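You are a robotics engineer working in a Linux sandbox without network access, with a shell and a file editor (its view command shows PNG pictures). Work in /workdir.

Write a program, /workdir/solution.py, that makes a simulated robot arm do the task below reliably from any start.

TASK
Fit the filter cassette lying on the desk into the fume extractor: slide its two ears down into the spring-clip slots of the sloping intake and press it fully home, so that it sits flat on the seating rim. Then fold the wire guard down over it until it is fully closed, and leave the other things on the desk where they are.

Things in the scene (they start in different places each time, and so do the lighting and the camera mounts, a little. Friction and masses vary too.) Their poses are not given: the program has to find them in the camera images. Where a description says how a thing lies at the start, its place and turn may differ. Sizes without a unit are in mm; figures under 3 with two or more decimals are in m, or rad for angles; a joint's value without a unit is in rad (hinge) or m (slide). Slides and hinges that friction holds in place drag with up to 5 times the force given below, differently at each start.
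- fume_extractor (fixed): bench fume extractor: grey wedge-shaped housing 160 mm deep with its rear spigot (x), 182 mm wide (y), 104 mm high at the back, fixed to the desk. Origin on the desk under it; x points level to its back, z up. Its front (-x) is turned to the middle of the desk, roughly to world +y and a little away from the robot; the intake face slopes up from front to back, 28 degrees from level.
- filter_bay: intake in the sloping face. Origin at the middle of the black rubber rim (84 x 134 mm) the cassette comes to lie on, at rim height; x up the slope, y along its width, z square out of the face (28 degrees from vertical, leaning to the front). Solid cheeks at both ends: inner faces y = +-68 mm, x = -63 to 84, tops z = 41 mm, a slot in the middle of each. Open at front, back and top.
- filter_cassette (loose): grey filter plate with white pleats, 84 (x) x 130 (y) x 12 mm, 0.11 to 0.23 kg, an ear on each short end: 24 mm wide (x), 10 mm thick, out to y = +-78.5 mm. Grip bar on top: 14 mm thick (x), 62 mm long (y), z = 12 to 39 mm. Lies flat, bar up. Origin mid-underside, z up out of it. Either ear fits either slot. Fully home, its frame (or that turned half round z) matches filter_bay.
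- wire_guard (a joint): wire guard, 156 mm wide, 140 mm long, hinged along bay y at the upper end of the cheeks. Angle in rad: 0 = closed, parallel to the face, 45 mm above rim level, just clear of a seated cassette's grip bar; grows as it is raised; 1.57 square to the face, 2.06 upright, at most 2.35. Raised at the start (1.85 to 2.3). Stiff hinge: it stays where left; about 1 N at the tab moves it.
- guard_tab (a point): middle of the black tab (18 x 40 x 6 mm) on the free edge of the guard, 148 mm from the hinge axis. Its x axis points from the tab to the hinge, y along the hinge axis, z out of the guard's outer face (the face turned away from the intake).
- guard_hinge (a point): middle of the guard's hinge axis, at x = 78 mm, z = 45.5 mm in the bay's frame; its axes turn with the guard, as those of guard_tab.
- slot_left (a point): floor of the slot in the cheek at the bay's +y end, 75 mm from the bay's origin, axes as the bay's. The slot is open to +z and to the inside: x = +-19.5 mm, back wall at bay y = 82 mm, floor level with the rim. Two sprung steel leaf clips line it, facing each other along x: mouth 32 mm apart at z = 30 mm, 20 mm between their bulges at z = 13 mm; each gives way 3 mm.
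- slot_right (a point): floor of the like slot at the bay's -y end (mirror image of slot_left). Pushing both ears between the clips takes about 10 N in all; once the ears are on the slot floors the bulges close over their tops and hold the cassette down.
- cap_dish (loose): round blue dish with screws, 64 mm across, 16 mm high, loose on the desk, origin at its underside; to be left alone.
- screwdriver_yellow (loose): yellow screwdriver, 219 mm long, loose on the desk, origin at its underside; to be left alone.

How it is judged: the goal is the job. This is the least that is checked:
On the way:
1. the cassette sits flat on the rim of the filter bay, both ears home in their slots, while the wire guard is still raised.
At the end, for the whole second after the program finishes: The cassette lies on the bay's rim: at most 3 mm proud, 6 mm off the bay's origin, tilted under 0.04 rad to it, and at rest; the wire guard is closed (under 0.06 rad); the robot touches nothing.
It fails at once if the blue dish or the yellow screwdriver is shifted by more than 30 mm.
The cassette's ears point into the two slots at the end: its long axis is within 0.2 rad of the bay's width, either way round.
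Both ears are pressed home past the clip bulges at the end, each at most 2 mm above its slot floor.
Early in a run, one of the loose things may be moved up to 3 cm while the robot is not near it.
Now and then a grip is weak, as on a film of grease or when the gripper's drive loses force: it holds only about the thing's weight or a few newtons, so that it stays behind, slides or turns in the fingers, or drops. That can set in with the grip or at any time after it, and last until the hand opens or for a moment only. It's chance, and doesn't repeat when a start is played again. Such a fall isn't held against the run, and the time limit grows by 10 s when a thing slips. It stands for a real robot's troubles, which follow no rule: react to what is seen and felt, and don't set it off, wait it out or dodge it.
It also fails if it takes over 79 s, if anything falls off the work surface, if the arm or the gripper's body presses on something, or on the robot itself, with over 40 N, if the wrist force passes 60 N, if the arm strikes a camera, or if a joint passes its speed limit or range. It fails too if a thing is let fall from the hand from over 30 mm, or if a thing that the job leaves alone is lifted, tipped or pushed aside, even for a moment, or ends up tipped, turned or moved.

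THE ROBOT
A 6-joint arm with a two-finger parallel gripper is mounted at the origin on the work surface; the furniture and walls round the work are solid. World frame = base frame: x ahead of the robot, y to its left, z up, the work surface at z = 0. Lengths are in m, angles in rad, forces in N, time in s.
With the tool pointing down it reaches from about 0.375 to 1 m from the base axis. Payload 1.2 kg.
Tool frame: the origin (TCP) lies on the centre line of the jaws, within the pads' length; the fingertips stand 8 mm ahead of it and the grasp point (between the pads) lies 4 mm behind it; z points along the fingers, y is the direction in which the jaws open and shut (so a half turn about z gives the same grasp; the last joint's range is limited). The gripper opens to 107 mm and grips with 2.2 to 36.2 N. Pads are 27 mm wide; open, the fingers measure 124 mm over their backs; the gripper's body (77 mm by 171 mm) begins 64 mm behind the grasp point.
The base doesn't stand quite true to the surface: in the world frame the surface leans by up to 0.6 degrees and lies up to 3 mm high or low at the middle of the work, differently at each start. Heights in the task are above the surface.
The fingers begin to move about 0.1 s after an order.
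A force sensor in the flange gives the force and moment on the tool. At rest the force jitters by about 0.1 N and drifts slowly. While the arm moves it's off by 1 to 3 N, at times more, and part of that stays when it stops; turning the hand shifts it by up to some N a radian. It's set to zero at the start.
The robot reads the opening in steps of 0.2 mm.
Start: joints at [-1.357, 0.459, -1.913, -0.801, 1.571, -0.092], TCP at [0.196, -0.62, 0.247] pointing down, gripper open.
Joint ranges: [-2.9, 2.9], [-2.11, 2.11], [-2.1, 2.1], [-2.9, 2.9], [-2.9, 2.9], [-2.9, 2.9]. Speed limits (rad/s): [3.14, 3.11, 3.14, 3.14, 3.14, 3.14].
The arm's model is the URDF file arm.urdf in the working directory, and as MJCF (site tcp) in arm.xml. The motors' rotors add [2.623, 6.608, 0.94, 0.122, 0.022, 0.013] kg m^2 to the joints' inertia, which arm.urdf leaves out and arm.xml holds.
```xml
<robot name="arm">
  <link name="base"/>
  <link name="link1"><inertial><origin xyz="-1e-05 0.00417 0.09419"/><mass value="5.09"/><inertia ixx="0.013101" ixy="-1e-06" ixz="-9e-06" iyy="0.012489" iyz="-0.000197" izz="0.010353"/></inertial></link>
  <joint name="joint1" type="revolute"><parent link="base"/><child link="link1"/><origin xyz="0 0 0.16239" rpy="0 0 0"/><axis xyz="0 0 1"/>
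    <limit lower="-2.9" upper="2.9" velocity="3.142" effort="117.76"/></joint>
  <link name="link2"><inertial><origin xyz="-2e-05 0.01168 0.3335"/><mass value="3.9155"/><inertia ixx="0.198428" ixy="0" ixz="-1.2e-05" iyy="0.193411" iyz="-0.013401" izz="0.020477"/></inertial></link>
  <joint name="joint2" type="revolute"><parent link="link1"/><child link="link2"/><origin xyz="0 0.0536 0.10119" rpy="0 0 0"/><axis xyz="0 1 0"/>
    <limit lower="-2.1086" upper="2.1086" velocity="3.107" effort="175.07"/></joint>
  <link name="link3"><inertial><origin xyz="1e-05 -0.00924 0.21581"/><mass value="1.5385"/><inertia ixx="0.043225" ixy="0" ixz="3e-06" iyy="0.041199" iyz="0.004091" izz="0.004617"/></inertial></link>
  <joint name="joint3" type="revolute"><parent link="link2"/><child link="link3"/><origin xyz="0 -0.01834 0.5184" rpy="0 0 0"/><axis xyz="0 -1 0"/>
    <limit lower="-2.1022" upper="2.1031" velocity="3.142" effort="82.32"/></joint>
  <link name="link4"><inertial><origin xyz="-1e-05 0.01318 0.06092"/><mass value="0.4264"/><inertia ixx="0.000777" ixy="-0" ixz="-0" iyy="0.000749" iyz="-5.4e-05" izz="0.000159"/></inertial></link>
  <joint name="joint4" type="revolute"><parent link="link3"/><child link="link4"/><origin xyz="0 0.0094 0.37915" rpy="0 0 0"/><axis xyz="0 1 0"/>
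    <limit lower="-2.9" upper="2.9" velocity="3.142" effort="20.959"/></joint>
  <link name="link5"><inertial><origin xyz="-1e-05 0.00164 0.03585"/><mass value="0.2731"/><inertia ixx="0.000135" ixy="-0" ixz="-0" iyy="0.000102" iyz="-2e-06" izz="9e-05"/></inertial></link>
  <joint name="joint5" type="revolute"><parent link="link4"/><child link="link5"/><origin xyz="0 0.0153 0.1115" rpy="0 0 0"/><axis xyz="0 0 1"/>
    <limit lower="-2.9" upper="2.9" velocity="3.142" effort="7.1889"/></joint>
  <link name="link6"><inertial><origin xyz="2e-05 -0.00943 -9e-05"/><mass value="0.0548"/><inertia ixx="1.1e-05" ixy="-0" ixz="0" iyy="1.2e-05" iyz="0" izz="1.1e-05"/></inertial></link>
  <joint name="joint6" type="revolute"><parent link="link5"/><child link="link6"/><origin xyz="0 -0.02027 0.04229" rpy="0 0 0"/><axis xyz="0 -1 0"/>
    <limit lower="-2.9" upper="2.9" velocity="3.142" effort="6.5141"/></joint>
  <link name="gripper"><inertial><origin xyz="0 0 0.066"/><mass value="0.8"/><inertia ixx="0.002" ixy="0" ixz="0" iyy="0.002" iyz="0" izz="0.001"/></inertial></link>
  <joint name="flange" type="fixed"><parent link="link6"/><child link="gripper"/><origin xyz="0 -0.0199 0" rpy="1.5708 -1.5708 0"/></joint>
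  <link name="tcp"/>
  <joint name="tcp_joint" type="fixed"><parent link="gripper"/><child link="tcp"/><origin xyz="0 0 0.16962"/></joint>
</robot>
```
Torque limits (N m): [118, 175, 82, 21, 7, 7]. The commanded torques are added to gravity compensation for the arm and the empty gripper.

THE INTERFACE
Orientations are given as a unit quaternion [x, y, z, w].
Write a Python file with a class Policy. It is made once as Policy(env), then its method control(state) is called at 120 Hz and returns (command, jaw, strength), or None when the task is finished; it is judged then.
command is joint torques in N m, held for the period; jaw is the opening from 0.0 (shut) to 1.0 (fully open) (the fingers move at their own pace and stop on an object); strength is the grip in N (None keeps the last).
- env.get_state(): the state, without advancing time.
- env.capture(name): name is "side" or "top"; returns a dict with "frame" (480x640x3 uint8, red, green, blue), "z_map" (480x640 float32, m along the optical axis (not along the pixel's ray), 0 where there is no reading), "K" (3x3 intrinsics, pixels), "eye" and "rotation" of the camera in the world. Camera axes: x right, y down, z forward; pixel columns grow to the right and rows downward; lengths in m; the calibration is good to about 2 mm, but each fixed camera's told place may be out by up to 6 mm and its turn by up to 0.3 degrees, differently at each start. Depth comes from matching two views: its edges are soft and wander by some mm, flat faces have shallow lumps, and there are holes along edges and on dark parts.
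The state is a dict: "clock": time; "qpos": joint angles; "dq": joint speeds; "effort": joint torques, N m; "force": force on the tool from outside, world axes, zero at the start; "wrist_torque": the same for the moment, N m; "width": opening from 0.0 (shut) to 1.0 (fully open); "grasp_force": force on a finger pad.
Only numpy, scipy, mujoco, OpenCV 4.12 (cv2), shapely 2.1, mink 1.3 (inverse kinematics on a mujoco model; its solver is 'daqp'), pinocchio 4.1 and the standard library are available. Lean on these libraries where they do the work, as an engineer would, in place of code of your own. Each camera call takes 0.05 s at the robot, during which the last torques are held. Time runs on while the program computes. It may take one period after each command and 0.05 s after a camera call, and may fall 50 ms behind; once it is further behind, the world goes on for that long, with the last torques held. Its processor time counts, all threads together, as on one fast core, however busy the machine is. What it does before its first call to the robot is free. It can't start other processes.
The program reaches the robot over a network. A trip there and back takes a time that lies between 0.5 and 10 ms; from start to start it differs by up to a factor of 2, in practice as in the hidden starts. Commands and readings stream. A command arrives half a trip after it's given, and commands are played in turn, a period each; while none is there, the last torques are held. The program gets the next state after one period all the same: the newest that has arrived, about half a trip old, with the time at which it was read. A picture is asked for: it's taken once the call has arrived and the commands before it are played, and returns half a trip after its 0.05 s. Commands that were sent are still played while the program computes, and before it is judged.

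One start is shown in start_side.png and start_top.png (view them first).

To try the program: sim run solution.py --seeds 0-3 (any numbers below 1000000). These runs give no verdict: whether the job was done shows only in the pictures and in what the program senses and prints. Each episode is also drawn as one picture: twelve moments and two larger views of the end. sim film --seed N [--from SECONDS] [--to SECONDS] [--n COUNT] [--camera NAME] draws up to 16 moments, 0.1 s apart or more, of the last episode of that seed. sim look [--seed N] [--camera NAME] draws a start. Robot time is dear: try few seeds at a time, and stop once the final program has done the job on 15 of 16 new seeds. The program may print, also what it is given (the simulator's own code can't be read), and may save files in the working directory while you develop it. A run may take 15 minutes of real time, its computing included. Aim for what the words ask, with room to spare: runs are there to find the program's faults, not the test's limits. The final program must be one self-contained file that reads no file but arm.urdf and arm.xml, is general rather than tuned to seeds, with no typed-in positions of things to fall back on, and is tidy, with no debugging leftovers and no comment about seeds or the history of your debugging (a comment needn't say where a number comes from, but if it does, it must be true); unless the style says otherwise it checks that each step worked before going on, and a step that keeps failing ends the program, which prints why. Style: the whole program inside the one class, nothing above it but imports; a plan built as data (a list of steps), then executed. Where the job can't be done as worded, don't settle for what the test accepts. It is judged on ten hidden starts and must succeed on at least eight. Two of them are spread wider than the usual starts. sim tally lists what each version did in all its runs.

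View /workdir/start_side.png

View /workdir/start_top.png

```bash
cd /workdir; ls -la; cat arm.xml; sim --help; sim run --help; nproc; python -V
```

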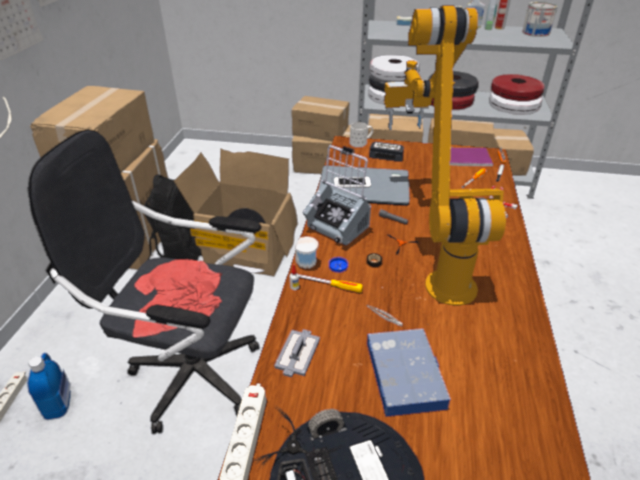

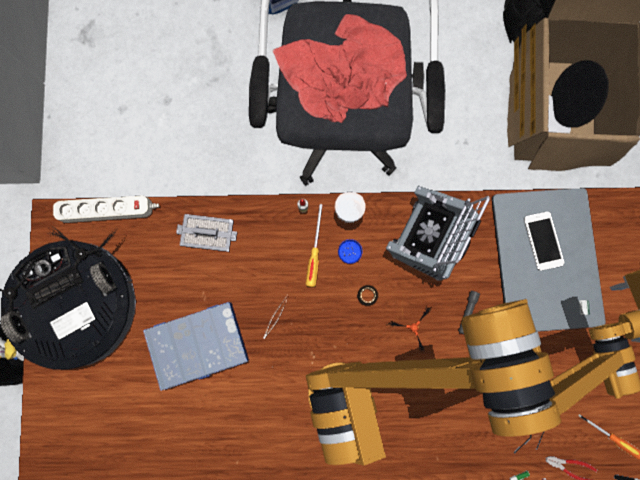

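```text
total 892
drwxr-xr-x  3 agent agent   4096 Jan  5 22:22 .
drwxr-xr-x 23 root  root    4096 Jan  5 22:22 ..
-rw-r--r--  1 agent agent   3038 Jan  1  1970 arm.urdf
-rw-r--r--  1 agent agent   2074 Jan  1  1970 arm.xml
drwxr-xr-x  2 agent agent   4096 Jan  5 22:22 pics
-rw-r--r--  1 agent agent 380184 Jan  1  1970 start_side.png
-rw-r--r--  1 agent agent 510656 Jan  1  1970 start_top.png
<mujoco model="arm">
  <compiler angle="radian" eulerseq="XYZ"/>
  <worldbody>
    <body name="link1" pos="0 0 0.16239" euler="0 0 0">
      <joint name="joint1" axis="0 0 1" range="-2.9 2.9" armature="2.62"/>
      <inertial pos="-1e-05 0.00417 0.09419" mass="5.09" fullinertia="0.013101 0.012489 0.010353 -1e-06 -9e-06 -0.000197"/>
      <body name="link2" pos="0 0.0536 0.10119" euler="0 0 0">
        <joint name="joint2" axis="0 1 0" range="-2.1086 2.1086" armature="6.61"/>
        <inertial pos="-2e-05 0.01168 0.3335" mass="3.9155" fullinertia="0.198428 0.193411 0.020477 0 -1.2e-05 -0.013401"/>
        <body name="link3" pos="0 -0.01834 0.5184" euler="0 0 0">
          <joint name="joint3" axis="0 -1 0" range="-2.1022 2.1031" armature="0.94"/>
          <inertial pos="1e-05 -0.00924 0.21581" mass="1.5385" fullinertia="0.043225 0.041199 0.004617 0 3e-06 0.004091"/>
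          <body name="link4" pos="0 0.0094 0.37915" euler="0 0 0">
            <joint name="joint4" axis="0 1 0" range="-2.9 2.9" armature="0.122"/>
            <inertial pos="-1e-05 0.01318 0.06092" mass="0.4264" fullinertia="0.000777 0.000749 0.000159 -0 -0 -5.4e-05"/>
            <body name="link5" pos="0 0.0153 0.1115" euler="0 0 0">
              <joint name="joint5" axis="0 0 1" range="-2.9 2.9" armature="0.0224"/>
              <inertial pos="-1e-05 0.00164 0.03585" mass="0.2731" fullinertia="0.000135 0.000102 9e-05 -0 -0 -2e-06"/>
              <body name="link6" pos="0 -0.02027 0.04229" euler="0 0 0">
                <joint name="joint6" axis="0 -1 0" range="-2.9 2.9" armature="0.013"/>
                <inertial pos="2e-05 -0.00943 -9e-05" mass="0.0548" fullinertia="1.1e-05 1.2e-05 1.1e-05 -0 0 0"/>
                <body name="gripper" pos="0 -0.0199 0" euler="1.5708 -1.5708 0">
                  <inertial pos="0 0 0.066" mass="0.8" diaginertia="0.002 0.002 0.001"/>
                  <site name="tcp" pos="0 0 0.16962"/>
                </body>
              </body>
            </body>
          </body>
        </body>
      </body>
    </body>
  </worldbody>
</mujoco>usage: sim [-h] {run,look,film,tally} ...

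positional arguments:
  {run,look,film,tally}

options:
  -h, --help            show this help message and exit
usage: sim run [-h] [--seeds SEEDS] [--film] program

positional arguments:
  program

options:
  -h, --help     show this help message and exit
  --seeds SEEDS
  --film
4
Python 3.13.15
```

```bash
cd /workdir; mkdir -p data; cat > cap.py <<'E'
import numpy as np, pickle, time
class Policy:
    def __init__(s, env):
        s.env=env; s.n=0; s.d=[]; s.st=[]
    def control(s, st):
        s.n+=1; s.st.append(st)
        if s.n<=12:
            s.d.append(s.env.capture(['top','side'][s.n%2]))
        if s.n>30:
            f='data/cap_%d.pkl'%int(abs(s.d[1]['eye'][0])*1e7)
            pickle.dump((s.d,s.st),open(f,'wb')); print(f, st, [(d['eye'],d['K']) for d in s.d[:2]])
            return None
        return -np.array([30,40,15,2,.5,.3])*st['dq'],1.0,None
E
sim run cap.py --seeds 0-5; ls data pics; sim look --help; sim film --help
```

```text
seed 0: ran (2.17 s)
  peaks (forces smoothed over 0.04 s; joint_speed as a share of its limit): {'wrist_N': 0.02, 'joint_speed': 0.0}
  printed:
    data/cap_2193723.pkl {'clock': 0.875, 'qpos': array([-1.35740036,  0.45911521, -1.91328161, -0.8000337 ,  1.57080223,
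           -0.09239802]), 'dq': array([-0.00123742,  0.00029098, -0.00085032,  0.00054936,  0.00115813,
           -0.00072791]), 'effort': array([ 1.26161490e-02, -2.07364488e+01,  8.27769964e+00, -1.93488876e+00,
            8.31200299e-03,  8.10998389e-03]), 'force': array([0.03344742, 0.11951386, 0.04213484]), 'wrist_torque': array([0.01090056, 0.01094868, 0.00040871]), 'grasp_force': 0.0, 'width': 0.9996253278381417} [(array([0.19072803, 1.18164889, 1.08690314]), array([[497.99344349,   0.        , 317.34683452],
           [  0.        , 497.99344349, 229.51014572],
           [  0.        ,   0.        ,   1.        ]])), (array([0.21937231, 0.06775813, 1.49106732]), array([[581.36480912,   0.        , 314.20538385],
           [  0.        , 581.36480912, 235.98860606],
           [  0.        ,   0.        ,   1.        ]]))]
seed 1: ran (2.17 s)
  peaks (forces smoothed over 0.04 s; joint_speed as a share of its limit): {'wrist_N': 0.02, 'joint_speed': 0.0}
  printed:
    data/cap_2311818.pkl {'clock': 0.875, 'qpos': array([-1.35740417,  0.45911983, -1.91328615, -0.80003362,  1.5707968 ,
           -0.09240135]), 'dq': array([-0.00054765,  0.00125687,  0.00221628,  0.00088549,  0.0016064 ,
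            0.00043773]), 'effort': array([ 2.02583866e-01, -2.07546033e+01,  8.24901908e+00, -1.92362333e+00,
            1.59888738e-02,  2.12739872e-03]), 'force': array([-0.20513863, -0.01630895, -0.03906954]), 'wrist_torque': array([0.0001645 , 0.00420094, 0.0004224 ]), 'grasp_force': 0.0, 'width': 0.9996253278381417} [(array([0.21724802, 1.19327661, 1.10190033]), array([[497.99344349,   0.        , 317.34683452],
           [  0.        , 497.99344349, 229.51014572],
           [  0.        ,   0.        ,   1.        ]])), (array([0.23118187, 0.06617945, 1.48509623]), array([[581.36480912,   0.        , 314.20538385],
           [  0.        , 581.36480912, 235.98860606],
           [  0.        ,   0.        ,   1.        ]]))]
seed 2: ran (2.17 s)
  peaks (forces smoothed over 0.04 s; joint_speed as a share of its limit): {'wrist_N': 0.02, 'joint_speed': 0.0}
  printed:
    data/cap_2025012.pkl {'clock': 0.8667, 'qpos': array([-1.35739997,  0.45911771, -1.91328268, -0.80003034,  1.57079912,
           -0.09240055]), 'dq': array([ 0.00103309,  0.00095667,  0.00088011, -0.00398487, -0.00024685,
           -0.00028156]), 'effort': array([-8.32837882e-02, -2.07284005e+01,  8.29164745e+00, -1.92460371e+00,
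            3.79414466e-03,  1.08342769e-02]), 'force': array([ 0.06100543, -0.19075606, -0.01190182]), 'wrist_torque': array([-0.00310325, -0.00547978, -0.00886772]), 'grasp_force': 0.0, 'width': 0.9996253278381417} [(array([0.21126685, 1.17999074, 1.10309416]), array([[497.99344349,   0.        , 317.34683452],
           [  0.        , 497.99344349, 229.51014572],
           [  0.        ,   0.        ,   1.        ]])), (array([0.20250121, 0.04734984, 1.51169497]), array([[581.36480912,   0.        , 314.20538385],
           [  0.        , 581.36480912, 235.98860606],
           [  0.        ,   0.        ,   1.        ]]))]
seed 3: ran (2.17 s)
  peaks (forces smoothed over 0.04 s; joint_speed as a share of its limit): {'wrist_N': 0.02, 'joint_speed': 0.0}
  printed:
    data/cap_2054663.pkl {'clock': 0.875, 'qpos': array([-1.35739458,  0.45912264, -1.91328399, -0.80003153,  1.57080978,
           -0.09239996]), 'dq': array([ 3.50995839e-03,  2.13822429e-04,  4.78982687e-04,  2.47230759e-04,
           -1.37550091e-03, -3.63494152e-05]), 'effort': array([-2.49225404e-01, -2.08254990e+01,  8.19901828e+00, -1.91401745e+00,
           -9.15517770e-03,  7.80005943e-03]), 'force': array([ 0.15328254, -0.12439918, -0.14020716]), 'wrist_torque': array([-0.00750447, -0.00837669,  0.00229704]), 'grasp_force': 0.0, 'width': 0.9996253278381417} [(array([0.17931287, 1.18201916, 1.09167544]), array([[497.99344349,   0.        , 317.34683452],
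           [  0.        , 497.99344349, 229.51014572],
           [  0.        ,   0.        ,   1.        ]])), (array([0.20546632, 0.05308116, 1.50338303]), array([[581.36480912,   0.        , 314.20538385],
           [  0.        , 581.36480912, 235.98860606],
           [  0.        ,   0.        ,   1.        ]]))]
seed 4: ran (2.18 s)
  peaks (forces smoothed over 0.04 s; joint_speed as a share of its limit): {'wrist_N': 0.03, 'joint_speed': 0.0}
  printed:
    data/cap_2297854.pkl {'clock': 0.8833, 'qpos': array([-1.35740504,  0.45912542, -1.91328243, -0.80003483,  1.57079492,
           -0.0924008 ]), 'dq': array([-0.0001812 ,  0.00115833,  0.00076424, -0.0017683 ,  0.00137921,
           -0.00022573]), 'effort': array([ 1.55844712e-01, -2.09269043e+01,  8.17368497e+00, -1.91100376e+00,
            5.54924384e-03, -4.33832042e-03]), 'force': array([ 0.07860868,  0.17388555, -0.18981635]), 'wrist_torque': array([-0.00724829,  0.00851184, -0.00230192]), 'grasp_force': 0.0, 'width': 0.9996253278381417} [(array([0.20362312, 1.19588945, 1.10382593]), array([[497.99344349,   0.        , 317.34683452],
           [  0.        , 497.99344349, 229.51014572],
           [  0.        ,   0.        ,   1.        ]])), (array([0.22978543, 0.06618766, 1.48438383]), array([[581.36480912,   0.        , 314.20538385],
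           [  0.        , 581.36480912, 235.98860606],
           [  0.        ,   0.        ,   1.        ]]))]
seed 5: ran (2.18 s)
  peaks (forces smoothed over 0.04 s; joint_speed as a share of its limit): {'wrist_N': 0.02, 'joint_speed': 0.0}
  printed:
    data/cap_1957810.pkl {'clock': 0.8833, 'qpos': array([-1.35740102,  0.4591191 , -1.91327908, -0.80003145,  1.57080314,
           -0.09239965]), 'dq': array([-0.00223404,  0.00048814,  0.00040159, -0.00249547, -0.00133758,
           -0.00168973]), 'effort': array([-4.37008931e-02, -2.07516237e+01,  8.32934916e+00, -1.92468393e+00,
           -1.61218237e-03, -7.54172393e-03]), 'force': array([-0.00827708,  0.00533439, -0.11188539]), 'wrist_torque': array([0.00556102, 0.00172205, 0.00638193]), 'grasp_force': 0.0, 'width': 0.9996253278381417} [(array([0.2192807 , 1.17310103, 1.09578543]), array([[497.99344349,   0.        , 317.34683452],
           [  0.        , 497.99344349, 229.51014572],
           [  0.        ,   0.        ,   1.        ]])), (array([0.19578109, 0.05078231, 1.50957092]), array([[581.36480912,   0.        , 314.20538385],
           [  0.        , 581.36480912, 235.98860606],
           [  0.        ,   0.        ,   1.        ]]))]
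seed 0 drawn, picture: /workdir/pics/film_6_0.png
seed 1 drawn, picture: /workdir/pics/film_6_1.png
seed 2 drawn, picture: /workdir/pics/film_6_2.png
seed 3 drawn, picture: /workdir/pics/film_6_3.png
seed 4 drawn, picture: /workdir/pics/film_6_4.png
seed 5 drawn, picture: /workdir/pics/film_6_5.png
6 run
data:
cap_1957810.pkl
cap_2025012.pkl
cap_2054663.pkl
cap_2193723.pkl
cap_2297854.pkl
cap_2311818.pkl

pics:
film_6_0.png
film_6_1.png
film_6_2.png
film_6_3.png
film_6_4.png
film_6_5.png
usage: sim look [-h] [--seed SEED] [--camera CAMERA]

options:
  -h, --help       show this help message and exit
  --seed SEED
  --camera CAMERA
usage: sim film [-h] [--seed SEED] [--from START] [--to STOP] [--n N]
                [--camera CAMERA]

options:
  -h, --help       show this help message and exit
  --seed SEED
  --from START
  --to STOP
  --n N
  --camera CAMERA
```

```bash
cd /workdir/data; i=0; for n in 2193723 2311818 2025012 2054663 2297854 1957810; do mv cap_$n.pkl s$i.pkl; i=$((i+1)); done; cd ..
cat > v1.py <<'E'
import pickle, numpy as np, cv2
D=[pickle.load(open(f'data/s{i}.pkl','rb'))[0] for i in range(6)]
ims=[d[1]['frame'][130:430] for d in D]
cv2.imwrite('a.png',cv2.resize(np.vstack([np.hstack(ims[i:i+2]) for i in (0,2,4)]),None,fx=1.4,fy=1.4)[...,::-1])
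def cloud(c):
    z=c['z_map'];K=c['K'];v,u=np.mgrid[:480,:640]
    from scipy.spatial.transform import Rotation as R
    r=np.array(c['rotation']); r=r if r.shape==(3,3) else R.from_quat(r).as_matrix()
    return np.stack([(u-K[0,2])/K[0,0]*z,(v-K[1,2])/K[1,1]*z,z],-1)@r.T+c['eye']
print(D[0][1]['rotation'],D[0][0]['rotation'])
rows=[]
for k,(x,y,w) in [(1,(375,170,125)),(1,(165,195,80)),(0,(280,135,125)),(0,(260,310,80))]:
    d=D[0]; c=d[k]
    zs=np.array([e['z_map'] for e in d[k::2]]); m=dict(c); n=(zs>0).sum(0); m['z_map']=zs.sum(0)/np.maximum(n,1)
    r=[np.mean([e['frame'] for e in d[k::2]],0).astype('uint8')[y:y+w,x:x+w,::-1]]
    for cc in (c,m):
        h=cloud(cc)[y:y+w,x:x+w,2]; top=.15 if w>100 else .05
        im=cv2.applyColorMap(np.clip((h+.01)/top*255,0,255).astype('uint8'),cv2.COLORMAP_TURBO); im[cc['z_map'][y:y+w,x:x+w]==0]=0; r.append(im)
    rows.append(np.hstack([cv2.resize(i,(480,480),interpolation=cv2.INTER_CUBIC if j==0 else cv2.INTER_NEAREST) for j,i in enumerate(r)]))
cv2.imwrite('b.png',np.vstack(rows))
E
python v1.py
```

View /workdir/a.png

View /workdir/b.png

View /workdir/pics/film_6_0.png

```text
[ 0.70610774 -0.70442917  0.04964242 -0.05222091] [-0.07071604  0.89554811 -0.43741186  0.04078835]
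```

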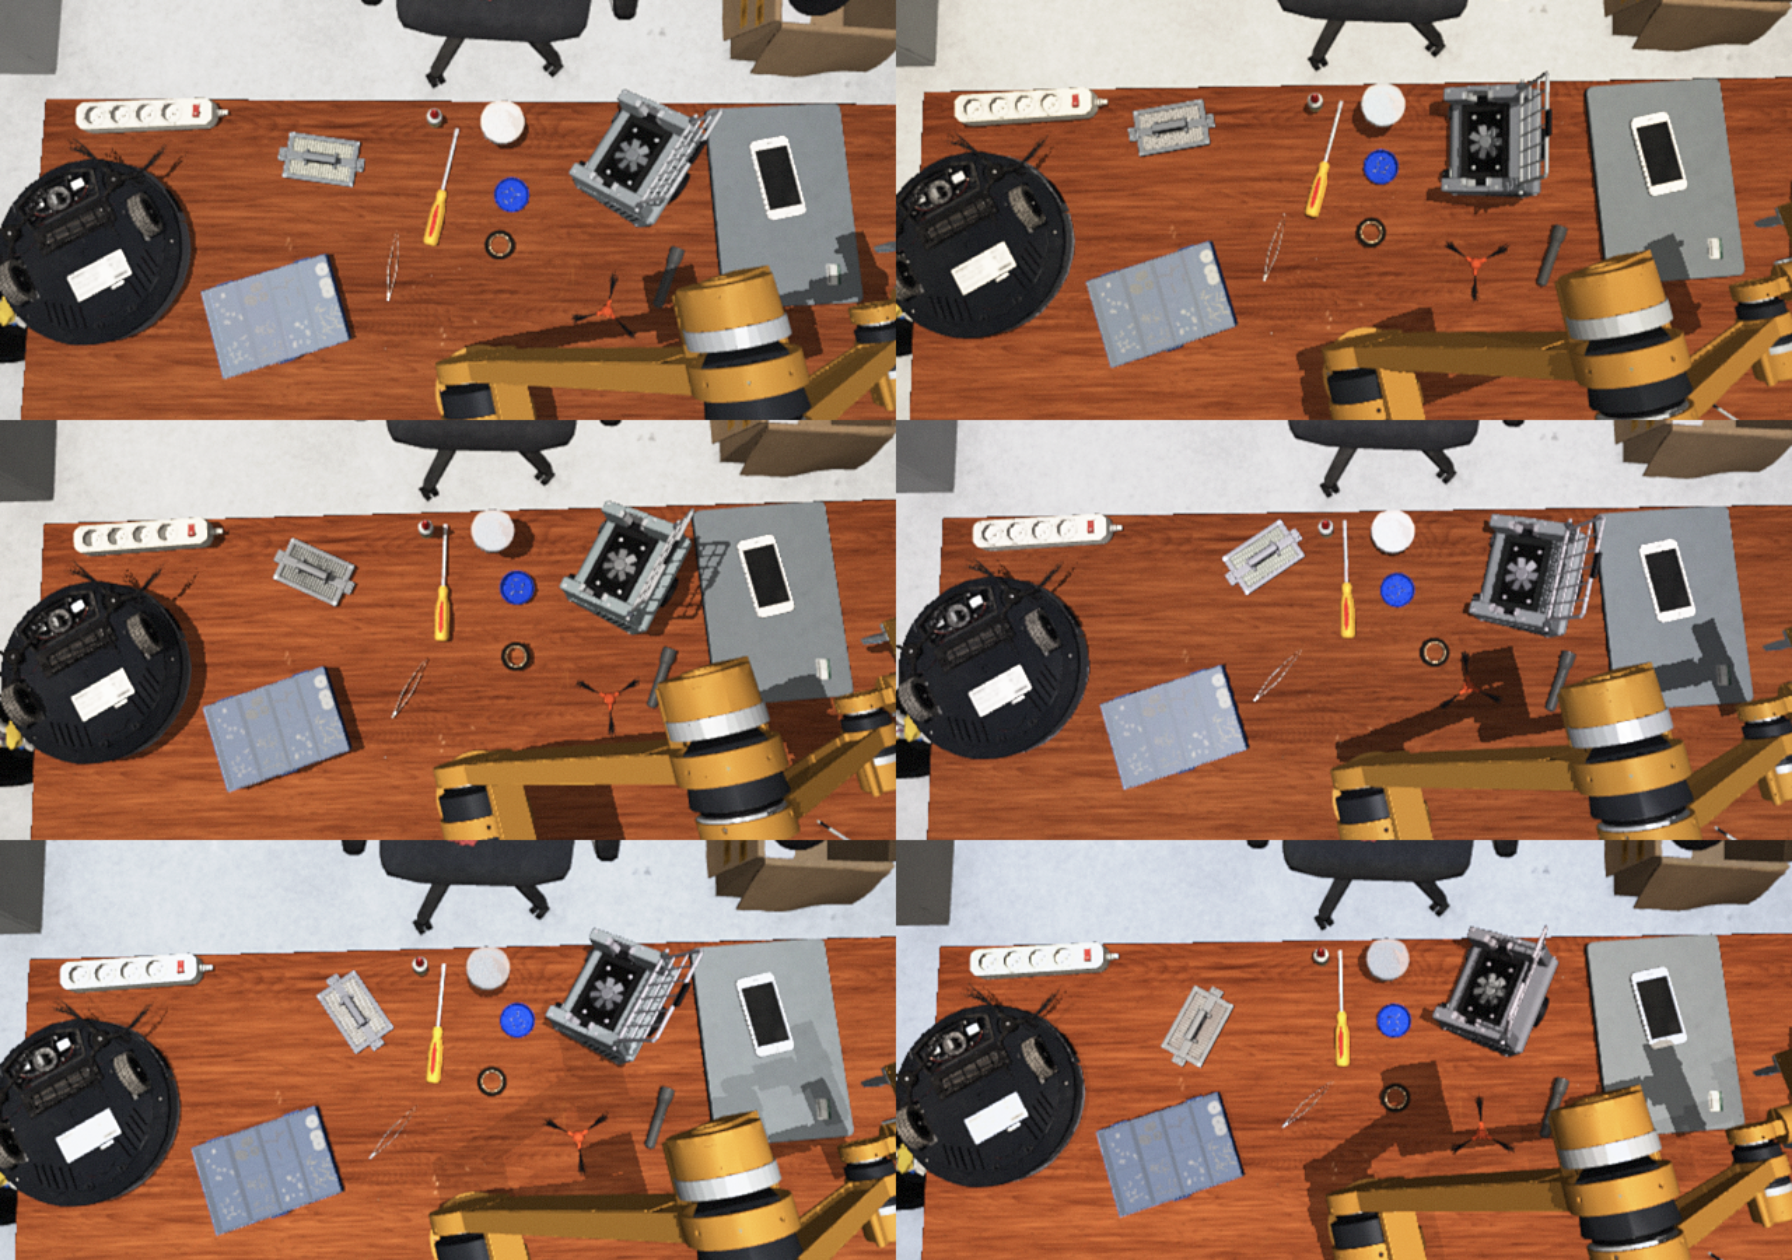

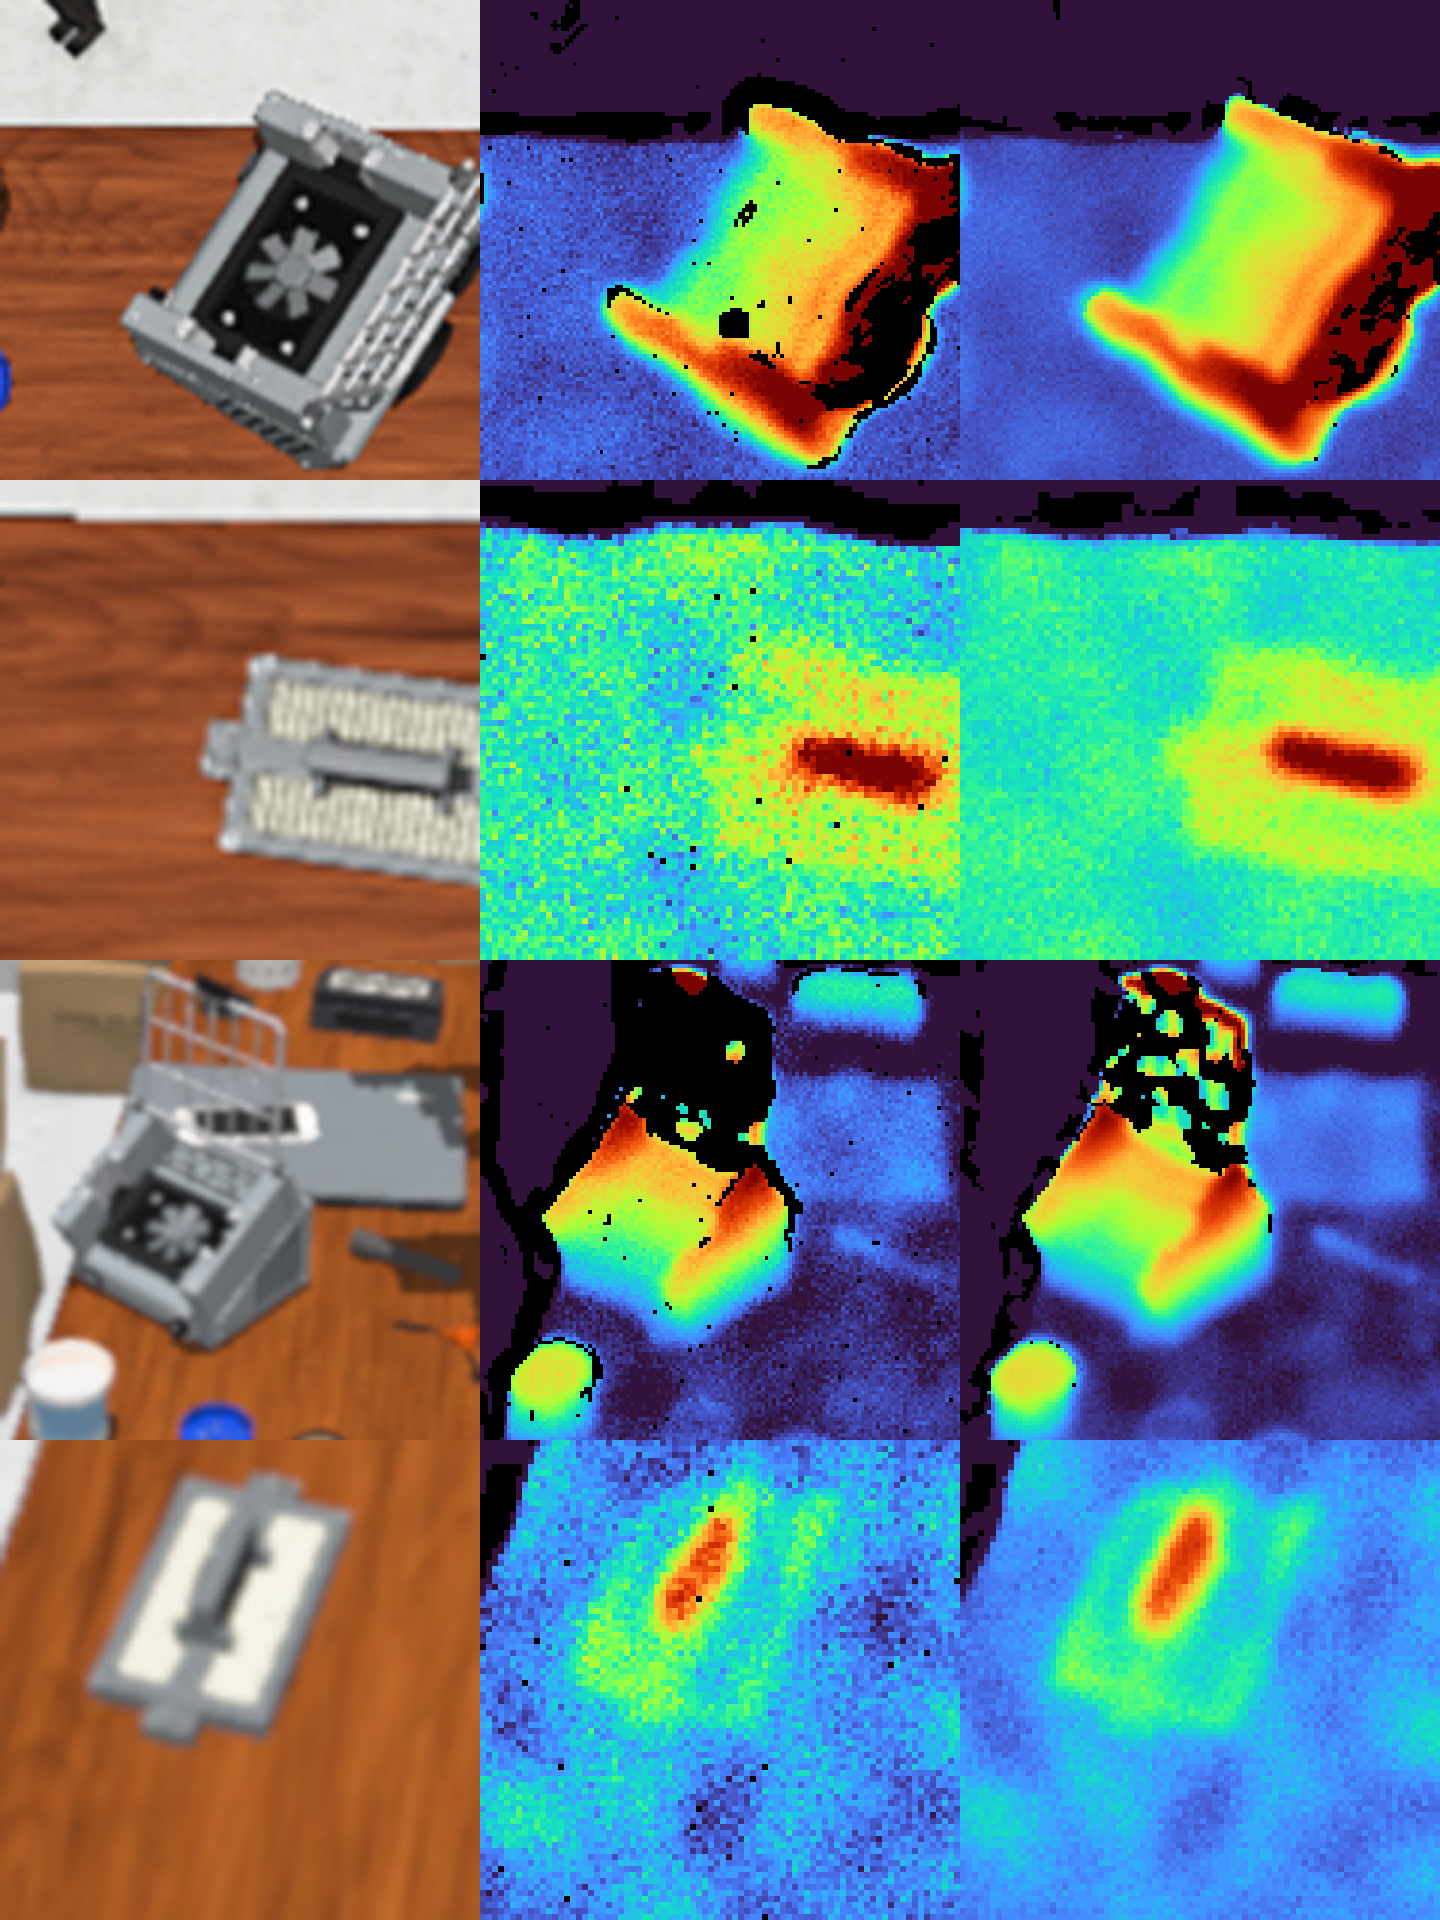

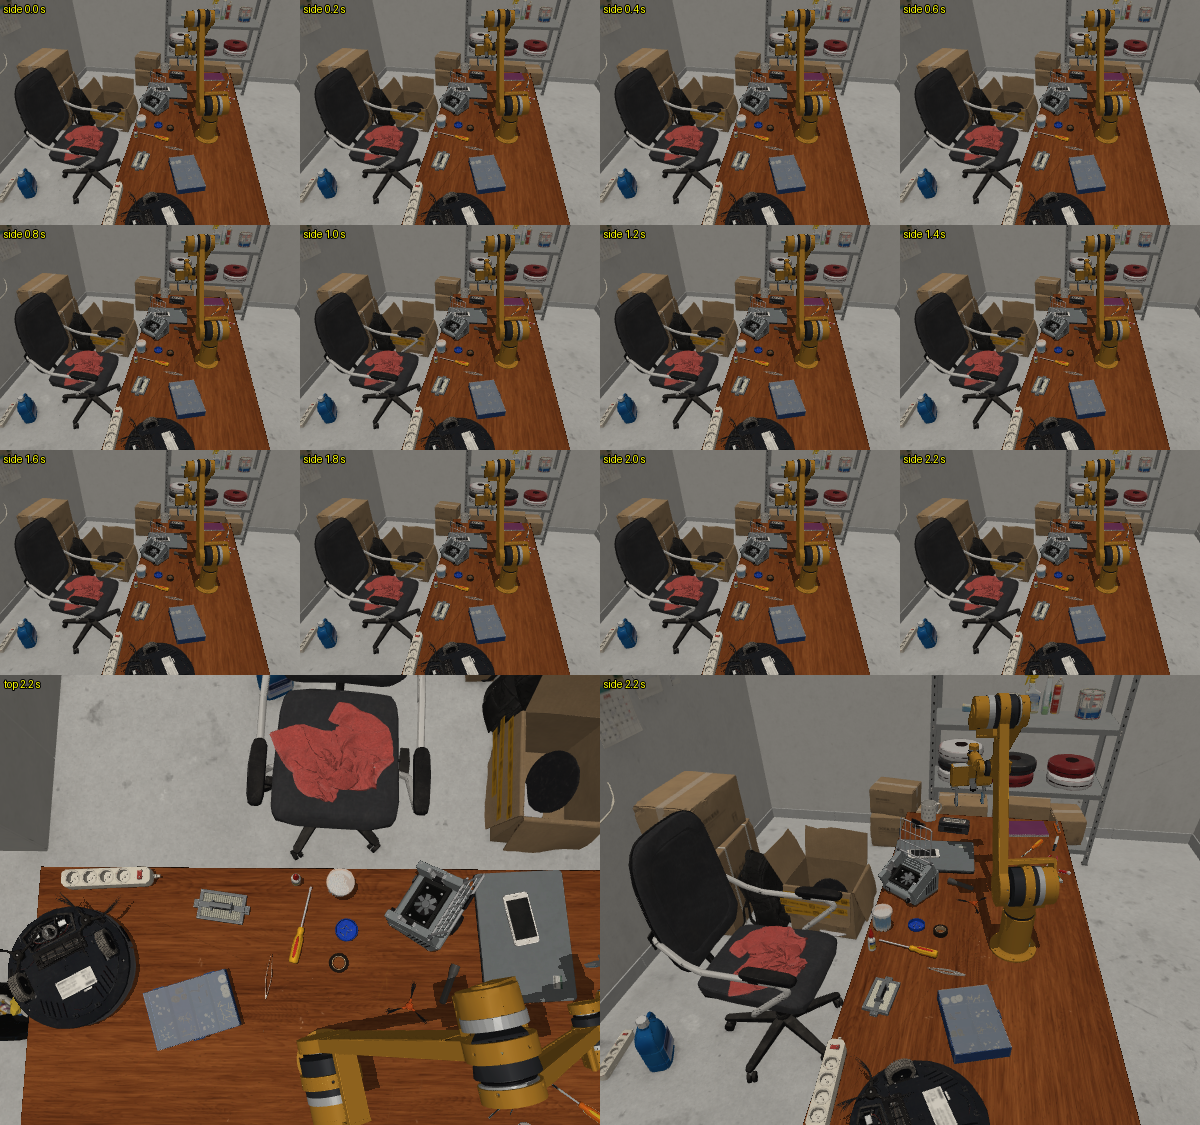

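```bash
cd /workdir; cat > v2.py <<'E'
import pickle, numpy as np, cv2, time
from scipy.spatial.transform import Rotation as R
D=[pickle.load(open(f'data/s{i}.pkl','rb'))[0] for i in range(6)]
def view(cs):
    zs=np.array([e['z_map'] for e in cs]); z=zs.sum(0)/np.maximum((zs>0).sum(0),1)
    c=cs[0];K=c['K'];v,u=np.mgrid[:480,:640]; r=R.from_quat(c['rotation']).as_matrix()
    P=np.stack([(u-K[0,2])/K[0,0]*z,(v-K[1,2])/K[1,1]*z,z],-1)@r.T+c['eye']
    rgb=np.mean([e['frame'] for e in cs],0).astype('f4')
    m=(z>0)&(abs(P[...,2])<.03)&(rgb[...,0]>1.6*rgb[...,2])&(np.hypot(P[...,0],P[...,1])<.8)
    p=P[m];A=np.c_[p[:,:2],np.ones(len(p))];k=np.ones(len(p),bool)
    for t in(.01,.006,.005): pl=np.linalg.lstsq(A[k],p[k,2],rcond=None)[0];k=abs(A@pl-p[:,2])<t
    print(pl.round(4),(A@pl-p[:,2]).std().round(4))
    return dict(P=P,rgb=rgb,K=K,R=r,eye=c['eye'],pl=pl,ok=z>0,h=P[...,2]-P[...,:2]@pl[:2]-pl[2])
def proj(V,p):
    c=(p-V['eye'])@V['R']@V['K'].T; return (c[...,:2]/c[...,2:]).astype('f4')
def rect(V,o,Rm,z=0,half=.1):
    g=np.arange(-half,half,.0005);y,x=np.meshgrid(g,g)
    return cv2.remap(V['rgb'],proj(V,np.stack([-x,-y,0*x+z],-1)@Rm.T+o),None,cv2.INTER_CUBIC)
rows=[]
for d in D:
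    T=view(d[1::2][:3]);S=view(d[0::2][:3]);P=T['P'];rgb=T['rgb']
    m=T['ok']&(P[...,0]>.35)&(P[...,0]<.56)&(P[...,1]>.15)&(P[...,1]<.47)&(rgb[...,0]<1.4*rgb[...,2])&(T['h']>0)
    n,l,st,_=cv2.connectedComponentsWithStats(m.astype('u1'));p=P[l==1+st[1:,4].argmax()]
    o=p.mean(0);e=np.linalg.eigh(np.cov(p[:,:2].T))[1][:,0];o[2]=T['pl']@[*o[:2],1];Rc=R.from_euler('z',np.arctan2(e[1],e[0])).as_matrix()
    m=T['ok']&(P[...,0]>.3)&(P[...,1]>-.35)&(P[...,1]<-.1)&(rgb.max(-1)<50)&(T['h']>0.04)&(T['h']<.11)
    n,l,st,_=cv2.connectedComponentsWithStats(m.astype('u1'));p=P[l==1+st[1:,4].argmax()]
    b=p.mean(0);e=np.linalg.eigh(np.cov(p[:,:2].T))[1][:,0];e*=-np.sign(e[1]);Rb=R.from_euler('ZY',[np.arctan2(e[1],e[0]),-np.radians(28)]).as_matrix()
    print(o,b,b[2]-T['pl']@[*b[:2],1],np.degrees(np.arctan2(e[1],e[0])))
    rows.append(np.hstack([rect(T,o,Rc,.012),rect(S,o,Rc,.012),rect(T,b,Rb),rect(S,b,Rb)]))
cv2.imwrite('a.png',np.vstack(rows[:3])[...,::-1]);cv2.imwrite('b.png',np.vstack(rows[3:])[...,::-1])
E
python v2.py
```

View /workdir/a.png

View /workdir/b.png

```text
[-0.0006  0.0055  0.0054] 0.0043
[-0.0045  0.0082 -0.0016] 0.0046
[0.41379447 0.29104733 0.00676325] [ 0.42194818 -0.26608117  0.07584066] 0.07215216242862561 -124.96327481575425
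[-0.0091  0.0029  0.002 ] 0.0046
[-0.009  -0.0009 -0.0024] 0.0051
[ 0.44108161  0.35595082 -0.00101569] [ 0.40281807 -0.20435104  0.06914977] 0.07141933941243502 -94.42181175279384
[0.0036 0.0092 0.007 ] 0.0044
[ 0.0056  0.011  -0.0139] 0.0051
[0.41752223 0.29565711 0.01115814] [ 0.41289495 -0.26100794  0.07536189] 0.06932817611869498 -121.61017443803367
[ 0.0081 -0.0013 -0.0031] 0.0047
[ 0.0105 -0.003  -0.0017] 0.0048
[4.33145425e-01 2.04565128e-01 1.75946850e-04] [ 0.3946544  -0.26645099  0.07293037] 0.0724353221007064 -106.08592512883014
[-0.0086 -0.0019  0.0032] 0.0044
[-0.0072  0.0007 -0.    ] 0.0047
[ 0.4078367   0.20967483 -0.00068013] [ 0.41990718 -0.24409074  0.07046369] 0.0703862076332342 -121.91315441582216
[-0.0006  0.0079 -0.004 ] 0.005
[ 0.0016  0.0101 -0.0033] 0.0048
[ 0.38660129  0.30659299 -0.00181436] [ 0.42095047 -0.21817224  0.06520678] 0.07120587083531481 -112.2519680361517
[ WARN:0@0.759] global loadsave.cpp:1063 imwrite_ Unsupported depth image for selected encoder is fallbacked to CV_8U.
```

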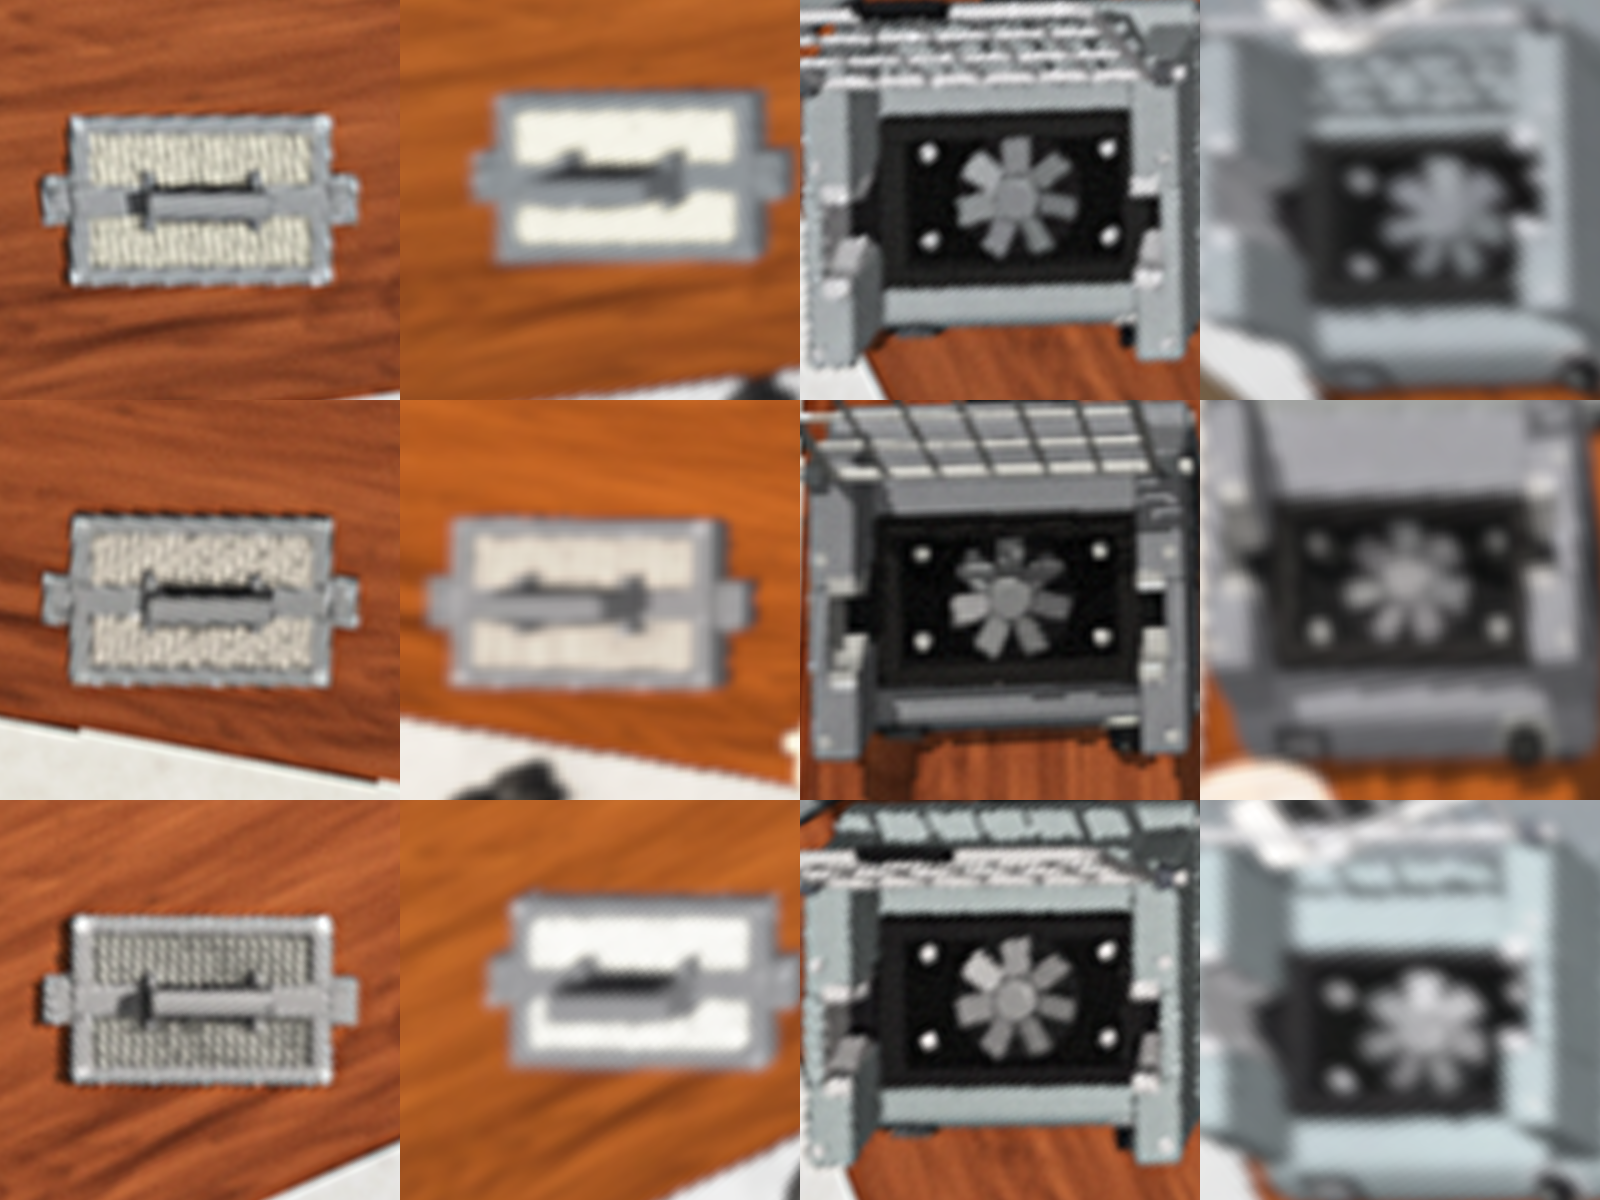

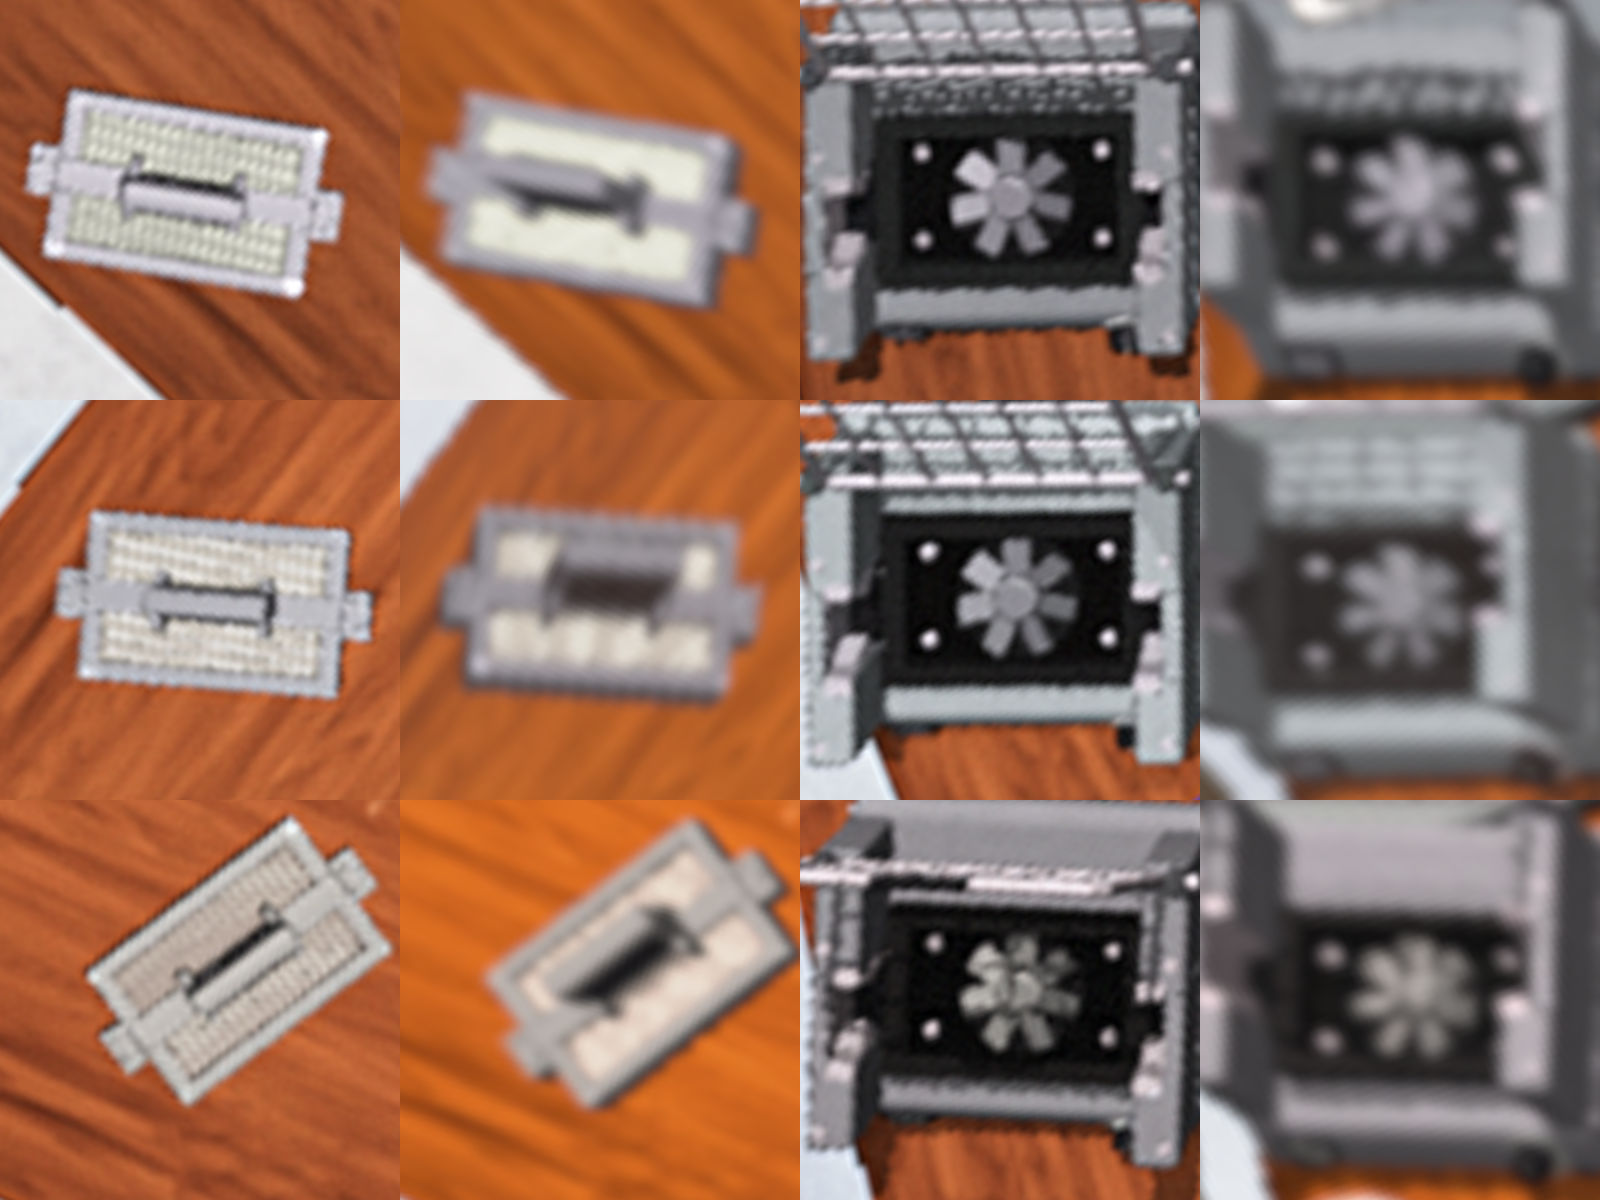

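```bash
cd /workdir; cat > k.py <<'E'
import mujoco,mink,numpy as np,time
from scipy.spatial.transform import Rotation as R
m=mujoco.MjModel.from_xml_path('arm.xml');c=mink.Configuration(m)
t=mink.FrameTask('tcp','site',1.,.3)
def ik(p,Rm,q):
    c.update(np.array(q));t.set_target(mink.SE3.from_rotation_and_translation(mink.SO3.from_matrix(Rm),np.array(p)))
    for i in range(40):
        v=mink.solve_ik(c,[t],1.,'daqp',1e-6,limits=[]);c.integrate_inplace(v*min(1,.3/(abs(v).max()+1e-12)),1.)
    return c.q.round(2)
import logging;logging.disable(50)
Dn=np.array([[0,1,0],[1,0,0],[0,0,-1.]])
for yaw in(-90,-125):
  B=R.from_euler('ZY',[yaw,-28],degrees=True).as_matrix();o=np.array([.39,-.19,.073])
  for p in([0,0,.02],[0,0,.1],[-.085,.08,.03]):
    t0=time.time();print(yaw,p,ik(o+B@p,B@Dn,[-.4,.5,-1.9,2.3,-1.57,0]),ik(o+B@p,B@Dn,[-.4,.5,-1.9,-.8,1.57,0]),(time.time()-t0)/80)
for z in(.02,.1,.2,.3,.35):
  for r in(.38,.45,.55,.62):print(r,z,ik([r,0,z],Dn,[0,.5,-1.9,2.3,-1.57,0]))
E
python k.py
cat > idn.py <<'E'
import numpy as np, pickle, mujoco
class Policy:
    def __init__(s, env):
        s.m=mujoco.MjModel.from_xml_path('arm.xml');s.m.opt.gravity[:]=0;s.d=mujoco.MjData(s.m);s.log=[];s.g=s.run();s.I=np.zeros(6)
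    def run(s):
        q=s.st['qpos'].copy();h=np.array([-.5,.45,-1.8,2.46,-1.57,0.])
        for g,T in [(h,3),(h,.5),(h+[.3,-.1,.15,-.3,.3,.6],1.2),(h,1.2),(h+.03,1.5),(h,1.5),(h,1)]:
            n=int(T*120)
            for i in range(n):
                u=(i+1)/n;yield q+(g-q)*(10*u**3-15*u**4+6*u**5),(g-q)*30*u*u*(1-u)**2/T,(g-q)*60*u*(1-u)*(1-2*u)/T/T
            q=g
    def control(s, st):
        s.st=st;r=next(s.g,None)
        if r is None: pickle.dump(s.log,open('data/id.pkl','wb'));return None
        q,v,a=r;d=s.d;d.qpos[:]=st['qpos'];d.qvel[:]=v;mujoco.mj_forward(s.m,d);e=q-st['qpos']
        t=np.zeros(6);mujoco.mj_mulM(s.m,d,t,a+600*e+40*(v-st['dq']));t+=d.qfrc_bias
        ff=np.zeros(6);mujoco.mj_mulM(s.m,d,ff,a);s.log.append((st,q,v,t-ff-d.qfrc_bias))
        return t,float(not 3<st['clock']<6),20
E
sim run idn.py --seeds 0; python -c "import matplotlib; print(matplotlib.__version__)"
```

```text
-90 [0, 0, 0.02] [-0.36  0.77 -1.86  1.89 -1.12  2.74] [-0.36  0.88 -2.69 -2.19  1.12 -0.4 ] 5.683302879333496e-05
-90 [0, 0, 0.1] [-0.27  0.66 -1.85  2.06 -1.1   2.84] [-0.27  0.56 -2.69 -1.82  1.1  -0.3 ] 4.570484161376953e-05
-90 [-0.085, 0.08, 0.03] [-0.13  0.93 -1.64  2.07 -1.09  2.99] [-0.13  0.85 -2.5  -1.85  1.09 -0.15] 4.651546478271484e-05
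-125 [0, 0, 0.02] [-0.35  0.92 -1.67  2.26 -1.1  -2.85] [-0.35  0.65 -2.51 -1.45  1.1   0.29] 4.42206859588623e-05
-125 [0, 0, 0.1] [-0.27  0.83 -1.61  2.44 -1.11 -2.76] [-0.27  0.42 -2.42 -1.1   1.11  0.38] 4.817545413970947e-05
-125 [-0.085, 0.08, 0.03] [-0.25  1.1  -1.3   2.49 -1.12 -2.74] [-0.25  0.74 -2.23 -1.21  1.12  0.4 ] 4.596412181854248e-05
0.38 0.02 [-0.16  0.89 -1.91  1.91 -1.57  1.41]
0.45 0.02 [-0.13  0.95 -1.7   2.06 -1.57  1.44]
0.55 0.02 [-0.11  1.06 -1.37  2.28 -1.57  1.46]
0.62 0.02 [-0.1   1.16 -1.09  2.46 -1.57  1.47]
0.38 0.1 [-0.16  0.74 -1.91  2.06 -1.57  1.41]
0.45 0.1 [-0.13  0.82 -1.7   2.19 -1.57  1.44]
0.55 0.1 [-0.11  0.95 -1.36  2.4  -1.57  1.46]
0.62 0.1 [-0.1   1.06 -1.08  2.57 -1.57  1.47]
0.38 0.2 [-0.16  0.58 -1.86  2.28 -1.57  1.41]
0.45 0.2 [-0.13  0.67 -1.65  2.39 -1.57  1.44]
0.55 0.2 [-0.11  0.83 -1.31  2.57 -1.57  1.46]
0.62 0.2 [-0.1   0.96 -1.03  2.73 -1.57  1.47]
0.38 0.3 [-0.16  0.44 -1.75  2.52 -1.57  1.41]
0.45 0.3 [-0.13  0.56 -1.55  2.6  -1.57  1.44]
0.55 0.3 [-0.11  0.73 -1.21  2.77 -1.57  1.46]
0.62 0.3 [-0.1   0.88 -0.91  2.92 -1.57  1.47]
0.38 0.35 [-0.16  0.39 -1.69  2.64 -1.57  1.41]
0.45 0.35 [-0.13  0.51 -1.48  2.72 -1.57  1.44]
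0.55 0.35 [-0.11  0.7  -1.13  2.88 -1.57  1.46]
0.62 0.35 [-0.1   0.86 -0.82  3.03 -1.57  1.47]
seed 0: ran (11.2 s)
  peaks (forces smoothed over 0.04 s; joint_speed as a share of its limit): {'wrist_N': 42.96, 'joint_speed': 0.93}
seed 0 drawn, picture: /workdir/pics/film_7_0.png
1 run
Traceback (most recent call last):
  File "<string>", line 1, in <module>
    import matplotlib; print(matplotlib.__version__)
    ^^^^^^^^^^^^^^^^^
ModuleNotFoundError: No module named 'matplotlib'
```

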